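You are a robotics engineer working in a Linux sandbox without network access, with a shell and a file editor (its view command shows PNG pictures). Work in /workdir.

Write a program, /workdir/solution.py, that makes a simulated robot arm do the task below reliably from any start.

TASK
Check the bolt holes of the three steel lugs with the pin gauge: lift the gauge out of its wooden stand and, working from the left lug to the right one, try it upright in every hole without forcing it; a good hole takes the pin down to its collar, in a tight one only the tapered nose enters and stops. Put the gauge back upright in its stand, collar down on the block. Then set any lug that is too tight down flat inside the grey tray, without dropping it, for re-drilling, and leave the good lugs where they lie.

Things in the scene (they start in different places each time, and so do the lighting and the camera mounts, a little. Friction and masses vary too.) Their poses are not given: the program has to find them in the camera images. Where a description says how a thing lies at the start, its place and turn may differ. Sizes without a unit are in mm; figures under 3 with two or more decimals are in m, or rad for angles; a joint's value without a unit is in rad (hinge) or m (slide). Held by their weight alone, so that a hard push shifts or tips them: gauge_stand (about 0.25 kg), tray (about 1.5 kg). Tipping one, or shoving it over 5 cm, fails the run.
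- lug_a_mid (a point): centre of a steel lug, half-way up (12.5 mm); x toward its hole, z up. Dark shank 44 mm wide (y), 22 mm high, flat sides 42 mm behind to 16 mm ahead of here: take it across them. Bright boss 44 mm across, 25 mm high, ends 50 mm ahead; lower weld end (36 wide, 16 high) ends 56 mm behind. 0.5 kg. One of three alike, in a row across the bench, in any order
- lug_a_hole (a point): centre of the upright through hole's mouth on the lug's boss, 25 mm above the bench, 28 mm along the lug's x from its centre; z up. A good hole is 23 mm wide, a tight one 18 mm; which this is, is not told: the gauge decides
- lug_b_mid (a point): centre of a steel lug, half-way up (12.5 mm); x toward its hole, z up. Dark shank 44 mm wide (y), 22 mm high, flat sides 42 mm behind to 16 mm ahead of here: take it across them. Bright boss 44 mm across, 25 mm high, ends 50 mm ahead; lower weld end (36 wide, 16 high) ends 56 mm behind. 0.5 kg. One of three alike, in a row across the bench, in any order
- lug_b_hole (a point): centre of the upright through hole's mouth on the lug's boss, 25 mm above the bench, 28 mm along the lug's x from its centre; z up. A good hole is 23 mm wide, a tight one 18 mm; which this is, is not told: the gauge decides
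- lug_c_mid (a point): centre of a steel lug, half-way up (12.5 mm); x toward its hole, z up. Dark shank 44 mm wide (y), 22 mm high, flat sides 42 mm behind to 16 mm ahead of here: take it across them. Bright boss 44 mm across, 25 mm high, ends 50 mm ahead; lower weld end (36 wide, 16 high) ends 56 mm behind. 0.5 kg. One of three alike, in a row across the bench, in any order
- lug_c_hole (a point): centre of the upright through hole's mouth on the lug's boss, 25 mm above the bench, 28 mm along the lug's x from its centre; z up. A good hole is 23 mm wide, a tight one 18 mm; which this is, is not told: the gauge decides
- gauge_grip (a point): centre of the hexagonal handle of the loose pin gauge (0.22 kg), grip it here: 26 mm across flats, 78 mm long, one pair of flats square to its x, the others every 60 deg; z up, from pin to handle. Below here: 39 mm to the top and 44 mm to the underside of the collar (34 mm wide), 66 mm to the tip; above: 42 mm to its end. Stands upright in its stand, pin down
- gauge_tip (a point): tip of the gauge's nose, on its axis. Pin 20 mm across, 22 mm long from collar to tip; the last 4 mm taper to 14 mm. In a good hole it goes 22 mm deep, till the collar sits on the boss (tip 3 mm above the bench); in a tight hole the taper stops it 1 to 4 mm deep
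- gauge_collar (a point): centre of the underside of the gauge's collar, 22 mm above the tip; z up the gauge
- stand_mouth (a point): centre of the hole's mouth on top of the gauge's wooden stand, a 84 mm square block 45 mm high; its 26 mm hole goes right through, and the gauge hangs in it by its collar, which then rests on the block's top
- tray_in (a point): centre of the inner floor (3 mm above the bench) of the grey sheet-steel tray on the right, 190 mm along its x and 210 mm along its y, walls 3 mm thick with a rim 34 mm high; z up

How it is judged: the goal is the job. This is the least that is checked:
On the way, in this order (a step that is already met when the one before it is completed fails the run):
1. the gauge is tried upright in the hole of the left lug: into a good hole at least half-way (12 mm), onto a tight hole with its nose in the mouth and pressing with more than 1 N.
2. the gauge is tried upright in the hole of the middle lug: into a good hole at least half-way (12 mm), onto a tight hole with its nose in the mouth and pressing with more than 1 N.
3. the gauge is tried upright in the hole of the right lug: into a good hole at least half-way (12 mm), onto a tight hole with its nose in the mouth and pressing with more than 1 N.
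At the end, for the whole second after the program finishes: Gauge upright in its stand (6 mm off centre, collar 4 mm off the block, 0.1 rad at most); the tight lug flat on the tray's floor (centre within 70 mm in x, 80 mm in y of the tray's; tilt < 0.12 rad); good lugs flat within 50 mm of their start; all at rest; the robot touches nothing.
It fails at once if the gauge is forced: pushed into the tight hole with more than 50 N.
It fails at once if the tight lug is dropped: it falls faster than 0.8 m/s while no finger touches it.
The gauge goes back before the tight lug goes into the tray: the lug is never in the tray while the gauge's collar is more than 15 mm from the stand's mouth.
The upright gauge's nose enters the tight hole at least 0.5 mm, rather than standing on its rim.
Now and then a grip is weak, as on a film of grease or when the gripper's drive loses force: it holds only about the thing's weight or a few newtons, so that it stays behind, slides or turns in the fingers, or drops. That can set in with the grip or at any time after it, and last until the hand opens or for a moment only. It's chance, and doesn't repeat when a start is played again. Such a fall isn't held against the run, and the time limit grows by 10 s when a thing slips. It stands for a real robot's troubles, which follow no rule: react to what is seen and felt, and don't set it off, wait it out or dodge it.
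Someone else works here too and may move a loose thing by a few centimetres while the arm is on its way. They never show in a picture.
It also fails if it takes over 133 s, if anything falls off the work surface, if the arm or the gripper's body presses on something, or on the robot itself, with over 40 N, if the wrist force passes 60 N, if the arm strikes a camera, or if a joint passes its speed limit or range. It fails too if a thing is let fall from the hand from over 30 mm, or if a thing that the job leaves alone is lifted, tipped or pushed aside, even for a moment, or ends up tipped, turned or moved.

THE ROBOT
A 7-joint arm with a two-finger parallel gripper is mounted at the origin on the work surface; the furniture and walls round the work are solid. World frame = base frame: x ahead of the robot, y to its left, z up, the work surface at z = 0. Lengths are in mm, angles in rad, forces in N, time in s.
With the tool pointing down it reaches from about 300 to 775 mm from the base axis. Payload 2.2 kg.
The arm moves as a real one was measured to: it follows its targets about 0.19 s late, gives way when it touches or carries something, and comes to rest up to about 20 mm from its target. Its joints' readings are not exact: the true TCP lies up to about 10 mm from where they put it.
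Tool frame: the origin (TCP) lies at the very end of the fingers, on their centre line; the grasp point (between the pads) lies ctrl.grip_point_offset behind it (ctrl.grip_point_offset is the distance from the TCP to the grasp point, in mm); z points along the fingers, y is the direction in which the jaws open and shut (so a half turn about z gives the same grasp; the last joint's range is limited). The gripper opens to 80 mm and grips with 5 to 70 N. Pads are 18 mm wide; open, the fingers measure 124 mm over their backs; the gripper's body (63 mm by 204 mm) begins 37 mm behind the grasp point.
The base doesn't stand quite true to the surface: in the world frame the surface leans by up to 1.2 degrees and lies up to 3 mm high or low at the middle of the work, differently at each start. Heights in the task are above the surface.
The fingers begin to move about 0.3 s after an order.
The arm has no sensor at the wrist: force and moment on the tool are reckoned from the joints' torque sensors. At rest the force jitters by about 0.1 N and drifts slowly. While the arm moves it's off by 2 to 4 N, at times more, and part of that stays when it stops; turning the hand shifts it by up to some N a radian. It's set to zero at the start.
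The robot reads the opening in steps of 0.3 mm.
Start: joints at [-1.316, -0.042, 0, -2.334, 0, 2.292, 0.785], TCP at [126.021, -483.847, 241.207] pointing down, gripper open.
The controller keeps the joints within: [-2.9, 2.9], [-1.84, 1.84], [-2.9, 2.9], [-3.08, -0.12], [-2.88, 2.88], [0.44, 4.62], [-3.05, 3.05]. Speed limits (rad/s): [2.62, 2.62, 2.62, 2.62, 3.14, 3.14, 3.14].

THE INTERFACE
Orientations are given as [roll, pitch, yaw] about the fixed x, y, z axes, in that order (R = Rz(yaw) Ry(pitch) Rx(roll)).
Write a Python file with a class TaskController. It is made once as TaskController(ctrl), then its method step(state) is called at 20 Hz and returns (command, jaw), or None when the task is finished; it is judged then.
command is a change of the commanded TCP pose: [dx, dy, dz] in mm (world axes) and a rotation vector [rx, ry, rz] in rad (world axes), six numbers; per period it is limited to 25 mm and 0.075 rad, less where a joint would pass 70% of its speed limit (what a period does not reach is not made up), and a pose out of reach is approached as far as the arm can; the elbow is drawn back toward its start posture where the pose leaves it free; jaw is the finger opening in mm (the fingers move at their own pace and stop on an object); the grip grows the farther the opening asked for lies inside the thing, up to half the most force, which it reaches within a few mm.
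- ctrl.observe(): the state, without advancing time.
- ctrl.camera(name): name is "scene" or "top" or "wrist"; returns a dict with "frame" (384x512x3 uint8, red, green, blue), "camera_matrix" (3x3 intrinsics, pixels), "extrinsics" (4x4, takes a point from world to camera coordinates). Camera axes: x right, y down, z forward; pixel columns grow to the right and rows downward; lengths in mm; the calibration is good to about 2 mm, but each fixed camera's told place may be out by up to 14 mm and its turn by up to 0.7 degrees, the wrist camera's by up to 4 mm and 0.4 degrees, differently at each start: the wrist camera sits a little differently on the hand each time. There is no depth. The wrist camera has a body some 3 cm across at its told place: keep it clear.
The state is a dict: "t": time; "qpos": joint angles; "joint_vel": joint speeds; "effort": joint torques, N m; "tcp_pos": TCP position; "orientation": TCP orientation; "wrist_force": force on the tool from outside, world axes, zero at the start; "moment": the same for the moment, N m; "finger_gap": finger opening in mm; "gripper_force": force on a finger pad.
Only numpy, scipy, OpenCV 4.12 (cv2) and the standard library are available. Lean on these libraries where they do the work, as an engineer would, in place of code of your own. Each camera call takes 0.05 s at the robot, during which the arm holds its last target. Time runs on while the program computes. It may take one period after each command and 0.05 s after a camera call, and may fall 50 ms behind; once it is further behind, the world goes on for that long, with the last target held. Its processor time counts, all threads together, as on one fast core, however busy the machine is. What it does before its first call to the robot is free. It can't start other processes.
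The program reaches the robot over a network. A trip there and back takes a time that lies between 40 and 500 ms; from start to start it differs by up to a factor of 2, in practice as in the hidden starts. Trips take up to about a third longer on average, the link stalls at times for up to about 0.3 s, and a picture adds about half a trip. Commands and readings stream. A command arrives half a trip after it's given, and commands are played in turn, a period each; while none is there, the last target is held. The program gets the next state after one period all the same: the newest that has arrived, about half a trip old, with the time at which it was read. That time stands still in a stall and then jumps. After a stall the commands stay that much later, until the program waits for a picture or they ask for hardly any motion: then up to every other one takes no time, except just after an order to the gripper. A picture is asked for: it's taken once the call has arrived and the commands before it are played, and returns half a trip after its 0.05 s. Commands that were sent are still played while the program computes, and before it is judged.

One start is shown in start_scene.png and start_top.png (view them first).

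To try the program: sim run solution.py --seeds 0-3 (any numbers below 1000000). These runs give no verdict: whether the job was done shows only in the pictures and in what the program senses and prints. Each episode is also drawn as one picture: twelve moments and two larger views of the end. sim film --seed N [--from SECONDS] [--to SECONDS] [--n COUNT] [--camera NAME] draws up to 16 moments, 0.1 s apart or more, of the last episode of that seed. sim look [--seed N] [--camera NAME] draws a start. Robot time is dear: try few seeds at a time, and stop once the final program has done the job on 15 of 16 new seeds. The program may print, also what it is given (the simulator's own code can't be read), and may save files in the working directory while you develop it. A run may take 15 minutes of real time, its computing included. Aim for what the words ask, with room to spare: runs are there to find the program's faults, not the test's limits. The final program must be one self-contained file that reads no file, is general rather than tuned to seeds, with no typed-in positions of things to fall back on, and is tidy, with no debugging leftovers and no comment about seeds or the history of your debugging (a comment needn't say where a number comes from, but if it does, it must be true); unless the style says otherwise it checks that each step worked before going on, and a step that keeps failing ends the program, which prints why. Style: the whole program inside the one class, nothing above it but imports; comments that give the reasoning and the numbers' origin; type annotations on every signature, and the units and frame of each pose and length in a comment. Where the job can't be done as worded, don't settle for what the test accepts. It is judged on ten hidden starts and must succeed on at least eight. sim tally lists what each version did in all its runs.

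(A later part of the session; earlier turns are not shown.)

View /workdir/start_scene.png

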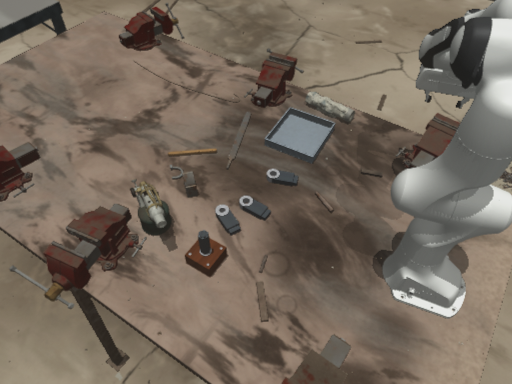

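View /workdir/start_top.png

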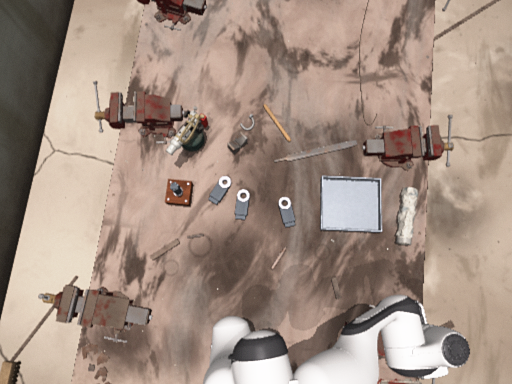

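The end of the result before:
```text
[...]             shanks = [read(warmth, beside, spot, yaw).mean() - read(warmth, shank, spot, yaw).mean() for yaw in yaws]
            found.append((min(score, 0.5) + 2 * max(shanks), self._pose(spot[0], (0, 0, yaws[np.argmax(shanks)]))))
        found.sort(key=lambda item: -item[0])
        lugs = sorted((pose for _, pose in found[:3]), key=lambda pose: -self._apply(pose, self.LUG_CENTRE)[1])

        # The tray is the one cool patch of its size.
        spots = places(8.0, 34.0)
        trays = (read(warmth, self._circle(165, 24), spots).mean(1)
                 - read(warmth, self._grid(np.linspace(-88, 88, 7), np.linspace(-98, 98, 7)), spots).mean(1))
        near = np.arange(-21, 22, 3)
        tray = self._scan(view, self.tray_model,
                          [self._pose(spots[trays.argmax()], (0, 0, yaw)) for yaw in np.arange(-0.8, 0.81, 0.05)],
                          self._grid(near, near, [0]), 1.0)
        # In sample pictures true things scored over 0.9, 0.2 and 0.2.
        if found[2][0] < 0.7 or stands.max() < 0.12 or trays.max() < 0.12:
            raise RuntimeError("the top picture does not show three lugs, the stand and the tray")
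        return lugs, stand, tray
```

```bash
cd /workdir && sed -n 258,330p solution.py
```

```bash
cd /workdir && sed -n 803,965p solution.py; cat dev/ed.py; ls dev dev/s | head -100
```

```text
            raise RuntimeError("the gauge does not sit right in its stand")
        self._say("the gauge is back in its stand")

    def _find_lost_gauge(self) -> Generator[None, None, tuple[SimpleNamespace | None, np.ndarray | None]]:
        """Look for the gauge round the place where it was lost, and note its pose.

        Returns the model and world pose of the thing that it hangs in by its collar, if any.
        """
        # From this height the picture covers some 400 by 300 mm of the bench.
        yield from self._glide(self._downward([*self.lost[:2], self.stand[2, 3] + 175], np.pi), 250)
        self.jaw = 80.0
        view = yield from self._look()
        if np.linalg.norm((self.lost - self.stand[:3, 3])[:2]) < 70:  # the stand may have been moved with it
            self.stand = self._find(view, self.stand_model, self.stand)
        things = [(self.stand_model, self.stand)] + [(self.lug_model, lug) for lug in self.lugs]
        fits = [self._locate(view, self.gauge_model, hole, 5, np.pi / 6) for _, hole in things]
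        # It may also stand on its nose, in a tight hole or on the bench.
        bench = self.stand @ self._pose((0, 0, -45))
        bench = bench @ self._pose([*self._apply(np.linalg.inv(bench), self.lost)[:2], 0])
        perches = [(lug @ self._pose((0, 0, self.PIN - 2.7)), 5) for lug in self.lugs]
        for guess, span in perches + [(bench @ self._pose((0, 0, self.PIN)), 50)]:
            fits.append(self._locate(view, self.gauge_model, guess, span, np.pi / 6))
        if max(fit[1] for fit in fits) < 0.75:
            for model, hole in things:
                self._blank(view, model.solids, hole)
            fits.append(self._lying_gauge(view, bench))
        self.gauge, match = max(fits, key=lambda fit: fit[1])
        if match < 0.55:
            raise self._search_on("gauge", match)
        self._say(f"the gauge {'stands' if self.gauge[2, 2] > 0.9 else 'lies'} at {self.gauge[:3, 3].round()}")
        self.lost = self.gauge[:3, 3]
        return next(((model, hole) for model, hole in things if self.gauge[2, 2] > 0.9
                     and np.linalg.norm(self.gauge[:3, 3] - hole[:3, 3]) < 8), (None, None))

    def _lying_gauge(self, view: SimpleNamespace, bench: np.ndarray) -> tuple[np.ndarray, float]:
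        """World pose and match of the gauge lying within 150 mm of a place on the bench (world pose)."""
        # Its handle is a cool bar on the warm bench.
        warmth = view.logs[..., 0] - view.logs[..., 2]
        cool = np.clip(np.median(warmth) - warmth, 0, 0.2) * view.clear
        span, yaws = np.arange(-150, 151, 5), np.arange(0, np.pi, np.pi / 24)
        spots = self._apply(bench, self._grid(span, span, [15]))
        bar, beside = (self._grid(np.linspace(-42, 42, 6), across, [0]) for across in ((-7, 7), (-23, 23)))
        scores = np.array([self._shifted(view, cool, self._apply(turn, bar), spots).mean(1)
                           - self._shifted(view, cool, self._apply(turn, beside), spots).mean(1)
                           for turn in self._turned(np.eye(4), yaws)])
        view.clear[:300] = 1.0  # it may lie across a lug; only the fingers, below this row, stay blanked
        fits, near = [], np.arange(-15, 16, 2.5)
        for _ in range(3):
            yaw, spot = np.unravel_index(scores.argmax(), scores.shape)
            scores[:, np.linalg.norm(spots - spots[spot], axis=1) < 50] = -np.inf
            # On collar and handle it slopes by 0.05 rad, with a flat down; with an end on a lug, by more.
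            poses = [self._pose(spots[spot] + [0, 0, 45 * abs(slope - 0.05)], (0, 0, yaws[yaw] + flip + turn))
                     @ self._pose((0, 0, 0), (0, np.pi / 2 + slope, 0)) @ self._pose((0, 0, -38), (0, 0, np.pi / 6))
                     for flip, turn, slope in self._grid((0, np.pi), np.arange(-0.15, 0.16, 0.05), (0.05, -0.25, 0.3))]
            rough = self._scan(view, self.gauge_model, poses, self._grid(near, near, [0]), 1.8)
            fits.append(self._fit(view, self.gauge_model, rough, (3, 3, 5, 0.03, 0.03, 0.1), (0, 0, 38)))
        return max(fits, key=lambda fit: fit[1])

    def _pick_up_gauge(self) -> Generator:
        """Grip the lying gauge and bring it upright near the stand.

        Of the quarter turn, the hand leans 0.6 rad one way to pick it up and the rest the other way after.
        """

        def grasp() -> np.ndarray:
            pin = -self.gauge[:3, 2]
            side = np.cross(pin, [0, 0, 1]) / np.linalg.norm(pin[:2])
            frame = np.eye(4)
            # 2 mm above the axis, so that the fingertips' corners stay off the bench.
            frame[:3] = np.c_[pin, side, np.cross(pin, side), self._apply(self.gauge, (0, 0, 48)) + [0, 0, 2]]
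            return frame @ self._pose((0, 0, 0), (0, 0.6, 0)) @ self._pose(-self.pads)

        self.jaw = 46.0
```

```text
        window = [unrest for time, _, _, unrest in self.history if then - 0.3 <= time <= then + 0.15]
        busy = max(window) if len(window) > 6 else np.inf  # fewer, and a picture or a stall lies in it
        if self.free and busy < 30:
            # Height is left alone while sinking, where a lag only means that the delay is misjudged.
            gain = np.array([1, 1, busy < 1, 0.3, 0.3, 0]) * self.PERIOD / 0.3
            bound = np.array([15, 15, 15, 0.05, 0.05, 0.05])
            self.trim = np.clip(self.trim + gain * (self.trim_felt - miss - self.trim), -bound, bound)

    def _jacobians(self) -> tuple[np.ndarray, np.ndarray]:
        """World Jacobians (m and rad per rad) of the flange and of the steered point."""
        frame, frames = np.eye(4), []
        for (a, d, alpha), angle in zip(self.LINKS, self.state["qpos"]):
            frame = frame @ self._pose((a, 0, 0), (alpha, 0, 0)) @ self._pose((0, 0, d), (0, 0, angle))
            frames.append(frame)
        axes, origins = np.array(frames)[:, :3, 2], np.array(frames)[:, :3, 3]
        flange, steered = (np.c_[np.cross(axes, self._apply(frame, (0, 0, reach)) - origins) / 1000, axes].T
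                           for reach in (107, 107 + self.FLANGE_TO_TCP + self.STEERED[2]))  # the flange is 107 mm on
        return flange, steered

    def _command(self) -> np.ndarray:
        """This period's command: the goal, led by as much as the springs need to supply drag, load and dither."""
        self.ticks += 1
        self.dither = min(1.0, self.dither + 0.5) if self.fine else max(0.0, self.dither - 0.34)
        # Unrest (mm/s) marks the spells in which a miss says nothing of sag: fast moves and stuck joints.
        unrest = np.linalg.norm(self.speed[:3]) + 200 * np.linalg.norm(self.speed[3:]) if self.fine else np.inf
        self.history.append((self.state["t"], self.goal, self.trim, unrest))
        if len(self.history) > 60:
            del self.history[1]
        flange, steered = self._jacobians()
        spring = np.diag(self.JOINT_SPRING) + flange.T @ np.diag(self.FLANGE_SPRING) @ flange
        damper = np.diag(self.JOINT_DAMPER) + flange.T @ np.diag(self.FLANGE_DAMPER) @ flange
        to_mm = np.array([1000, 1000, 1000, 1, 1, 1])
        rates = np.linalg.pinv(steered) @ (self.speed / to_mm)
        shake = np.multiply(self.DITHER_SLOW, (1, 0, -1, 0)[self.ticks % 4]) + np.multiply(self.DITHER_FAST, (-1) ** self.ticks)
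        torque = (damper @ rates + np.multiply(self.FRICTION, np.tanh(rates / 0.035))
                  + (self.load - self.push) * steered[2] + self.dither * shake)
        lead = steered @ np.linalg.solve(spring, torque) * to_mm + self.trim
        turn = cv2.Rodrigues(lead[3:])[0] @ self.goal[:3, :3]
        position = self._apply(self.goal, self.STEERED) + lead[:3] - turn @ self.STEERED
        command = np.r_[position - self.sent[:3, 3], cv2.Rodrigues(turn @ self.sent[:3, :3].T)[0].ravel()]
        # Kept just inside the limits of a period, since the robot would drop the excess for good.
        command /= max(1.0, np.linalg.norm(command[:3]) / 24.5, np.linalg.norm(command[3:]) / 0.074)
        self.sent[:3, :3] = cv2.Rodrigues(command[3:])[0] @ self.sent[:3, :3]
        self.sent[:3, 3] += command[:3]
        return command

    # ------------------------------------------------------------------ taking pictures

    def _shoot(self, camera: str) -> dict:
        """Take a picture, and time the network by it: it lasts one and a half trips and 0.05 s."""
        before = self.state["t"]
        shot = self.ctrl.camera(camera)
        self.state = self.ctrl.observe()
        if before > 0:
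            self.trips.append((self.state["t"] - before - 0.05) / 1.5)
        return shot

    def _look(self, camera: str = "wrist") -> Generator[None, None, SimpleNamespace]:
        """Let the arm come to rest and take a picture; in a wrist picture the fingers are blanked out."""
        yield from self._tick()
        self.fine = False
        for _ in range(4):  # the dither dies away, and the arm catches up
            yield from self._tick()
        shot = self._shoot(camera)
        view = self._view(shot)
        if camera == "wrist":
            view.tool = np.linalg.inv(self.mount @ shot["extrinsics"])
            # A finger is some 20 mm wide and 25 mm thick; 3 mm more cover the error of the camera's mount.
            middle = self.state["finger_gap"] / 2 + 13
            self._blank(view, [(self._rectangle(-13, 13, 15, self.pads[1] + side * middle), -45.0, 2.0)
                               for side in (-1, 1)], view.tool)
        return view

    # ------------------------------------------------------------------ geometry

    @staticmethod
    def _pose(position: ArrayLike, turn: ArrayLike = (0.0, 0.0, 0.0)) -> np.ndarray:
        """4x4 pose from a position (mm) and a rotation vector (rad), both in the parent frame."""
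        pose = np.eye(4)
        pose[:3, :3] = cv2.Rodrigues(np.array(turn, float))[0]
        pose[:3, 3] = position
        return pose

    @staticmethod
    def _apply(pose: np.ndarray, points: ArrayLike) -> np.ndarray:
        """Points (mm) taken from a pose's own frame to its parent frame."""
        return np.asarray(points, float) @ pose[:3, :3].T + pose[:3, 3]

    @staticmethod
    def _yaw(pose: np.ndarray) -> float:
        """Heading (rad) of a pose's x axis in its parent frame."""
        return float(np.arctan2(pose[1, 0], pose[0, 0]))

    @staticmethod
    def _circle(radius: float, count: int, x: float = 0.0, y: float = 0.0) -> np.ndarray:
        """Corners (mm) of a regular polygon round (x, y), anticlockwise, the first along +x."""
        angles = np.arange(count) * 2 * np.pi / count
        return np.c_[x + radius * np.cos(angles), y + radius * np.sin(angles)]

    @staticmethod
    def _rectangle(x0: float, x1: float, half_y: float, y: float = 0.0) -> np.ndarray:
        """Corners (mm) of a rectangle, anticlockwise."""
        return np.array([[x0, y - half_y], [x1, y - half_y], [x1, y + half_y], [x0, y + half_y]], float)

    @staticmethod
    def _grid(*axes: ArrayLike) -> np.ndarray:
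        """Every combination of the axes' values, one to a row."""
        return np.stack(np.meshgrid(*axes, indexing="ij"), -1).reshape(-1, len(axes)).astype(float)

    def _build_models(self) -> None:
        """Shapes in each thing's own frame, mm. A solid is (outline, bottom z, top z), a mark (outline, z)."""

        def model(name: str, solids: list, marks: list, pitch: float, bevel: float = 0.01) -> SimpleNamespace:
            """pitch is the spacing (mm) of the points on its edges, bevel their uncertainty (pixels)."""
            return SimpleNamespace(name=name, solids=solids, marks=marks, pitch=pitch, bevel=bevel)

        # Lug: origin at the hole's mouth. The boss's rim is drawn twice, to count double. The hole is
        # left out: its chamfer gives no sharp edge, and its width is for the gauge to tell. The
        # shank's edges are rounded, so they are drawn 0.3 mm inside its size.
        boss = self._circle(22, 16)
        self.lug_model = model("lug", [(boss, -25.0, 0.0), (self._rectangle(-69.7, -4, 21.7), -25.0, -3.0),
                                       (self._rectangle(-83.7, -69.7, 17.7), -25.0, -9.0)], [(boss, 0.0)], 4.5, 1.0)
        # Gauge: origin at the collar's underside, x through a corner of the hexagon (26 across flats).
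        # The collar shows as a polygon, of 16.8 mm mean radius.
        hexagon = self._circle(13 / np.cos(np.pi / 6), 6)
        self.gauge_model = model("gauge", [(hexagon, 5.0, 83.0), (self._circle(16.8, 28), 0.0, 5.0),
                                           (self._circle(10, 12), -18.0, 0.0)], [], 2.5)
        # Stand: origin at the hole's mouth. The four bright nail heads were measured in wrist pictures.
        nails = [(self._circle(3.9, 10, x, y), 0.3) for x, y in self._grid((-31, 31), (-31, 31))]
        self.stand_model = model("stand", [(self._rectangle(-42, 42, 42), -45.0, 0.0)], nails, 8.0)
        # Tray: origin at the centre of the rim; four walls that stand 31 mm above its floor.
        walls = [self._rectangle(x - 1.5, x + 1.5, 108) for x in (-96.5, 96.5)]
        walls += [self._rectangle(-98, 98, 1.5, y) for y in (-106.5, 106.5)]
        self.tray_model = model("tray", [(wall, -31.0, 0.0) for wall in walls], [], 14.0)

    def _hidden(self, points: np.ndarray, eye: np.ndarray, solids: list) -> np.ndarray:
        """Which points the convex solids hide from the eye (all in one frame, mm)."""
        hidden = np.zeros(len(points), bool)
        for outline, low, high in solids:
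            side = np.roll(outline, -1, 0) - outline
            normals = np.c_[side[:, 1], -side[:, 0], np.zeros(len(side))] / np.linalg.norm(side, axis=1)[:, None]
            levels = np.r_[np.sum(normals[:, :2] * outline, 1), high, -low] - 0.1  # so no edge hides itself
            normals = np.vstack([normals, [0, 0, 1], [0, 0, -1]])
            rate = (points - eye) @ normals.T + 1e-9
            reach = (levels - normals @ eye) / rate  # where along the sight line each face's plane is crossed
            enters = np.where(rate < 0, reach, 0).max(1)
            leaves = np.where(rate > 0, reach, 1).min(1)
            hidden |= enters < np.minimum(leaves, 1)
        return hidden

    def _edges(self, view: SimpleNamespace, model: SimpleNamespace, pose: np.ndarray) -> tuple[np.ndarray, np.ndarray]:
        """Points (mm) and directions, in the thing's frame, on the edges it turns to the camera at this world pose."""
        eye = self._apply(np.linalg.inv(pose), view.eye)
        starts, ends = [], []
        for outline, z in model.marks:
            starts.append(np.c_[outline, np.full(len(outline), z)])
            ends.append(np.roll(starts[-1], -1, 0))
        for outline, low, high in model.solids:
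            side, sight = np.roll(outline, -1, 0) - outline, eye[:2] - outline
            facing = side[:, 1] * sight[:, 0] - side[:, 0] * sight[:, 1] > 0
            foot, top = (np.c_[outline, np.full(len(outline), z)] for z in (low, high))
            for ring, seen in ((foot, facing | (eye[2] < low)), (top, facing | (eye[2] > high))):
                starts.append(ring[seen])
class Ed:
    def __init__(s): s.s=open('/workdir/solution.py').read()
    def r(s,a,b):
        assert s.s.count(a)==1,(s.s.count(a),a); s.s=s.s.replace(a,b)
    def fn(s,name,new):
        a=s.s.index(f'    def {name}('); import re
        m=re.search(r'\n(    def |    @static|    # -----)',s.s[a+5:]); b=a+5+m.start()+1 if m else len(s.s)
        s.s=s.s[:a]+(new.strip('\n')+'\n\n' if new else '')+s.s[b:]
    def w(s): open('/workdir/solution.py','w').write(s.s.rstrip()+'\n')
dev:
a1.py
a2.py
a3.py
a4.py
cl.py
d
dbg.py
ed.py
fit.py
fit2.py
inj_A.py
inj_B.py
inj_C.py
inj_D.py
inj_R.py
kin.py
mk.py
mock.py
p1.py
p2.py
rec.py
rt.py
rt2.py
rt3.py
rt4.py
s
show.py
snap.py
tv.py
tv2.py
tv3.py
vis.py
x.npy
z.py
z2.py

dev/s:
0165.pkl
0798.pkl
114b.pkl
1adc.pkl
1bcc.pkl
1e3a.pkl
1f5f.pkl
32b3.pkl
345c.pkl
34b2.pkl
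36a3.pkl
3733.pkl
3be7.pkl
3fff.pkl
40ea.pkl
4222.pkl
491f.pkl
4e80.pkl
58b7.pkl
644b.pkl
6489.pkl
6782.pkl
731c.pkl
9b09.pkl
9e1c.pkl
a65e.pkl
b2e8.pkl
b55e.pkl
b7b6.pkl
c4bd.pkl
c787.pkl
ca7f.pkl
cf4c.pkl
d8a6.pkl
da81.pkl
ec9f.pkl
index
```

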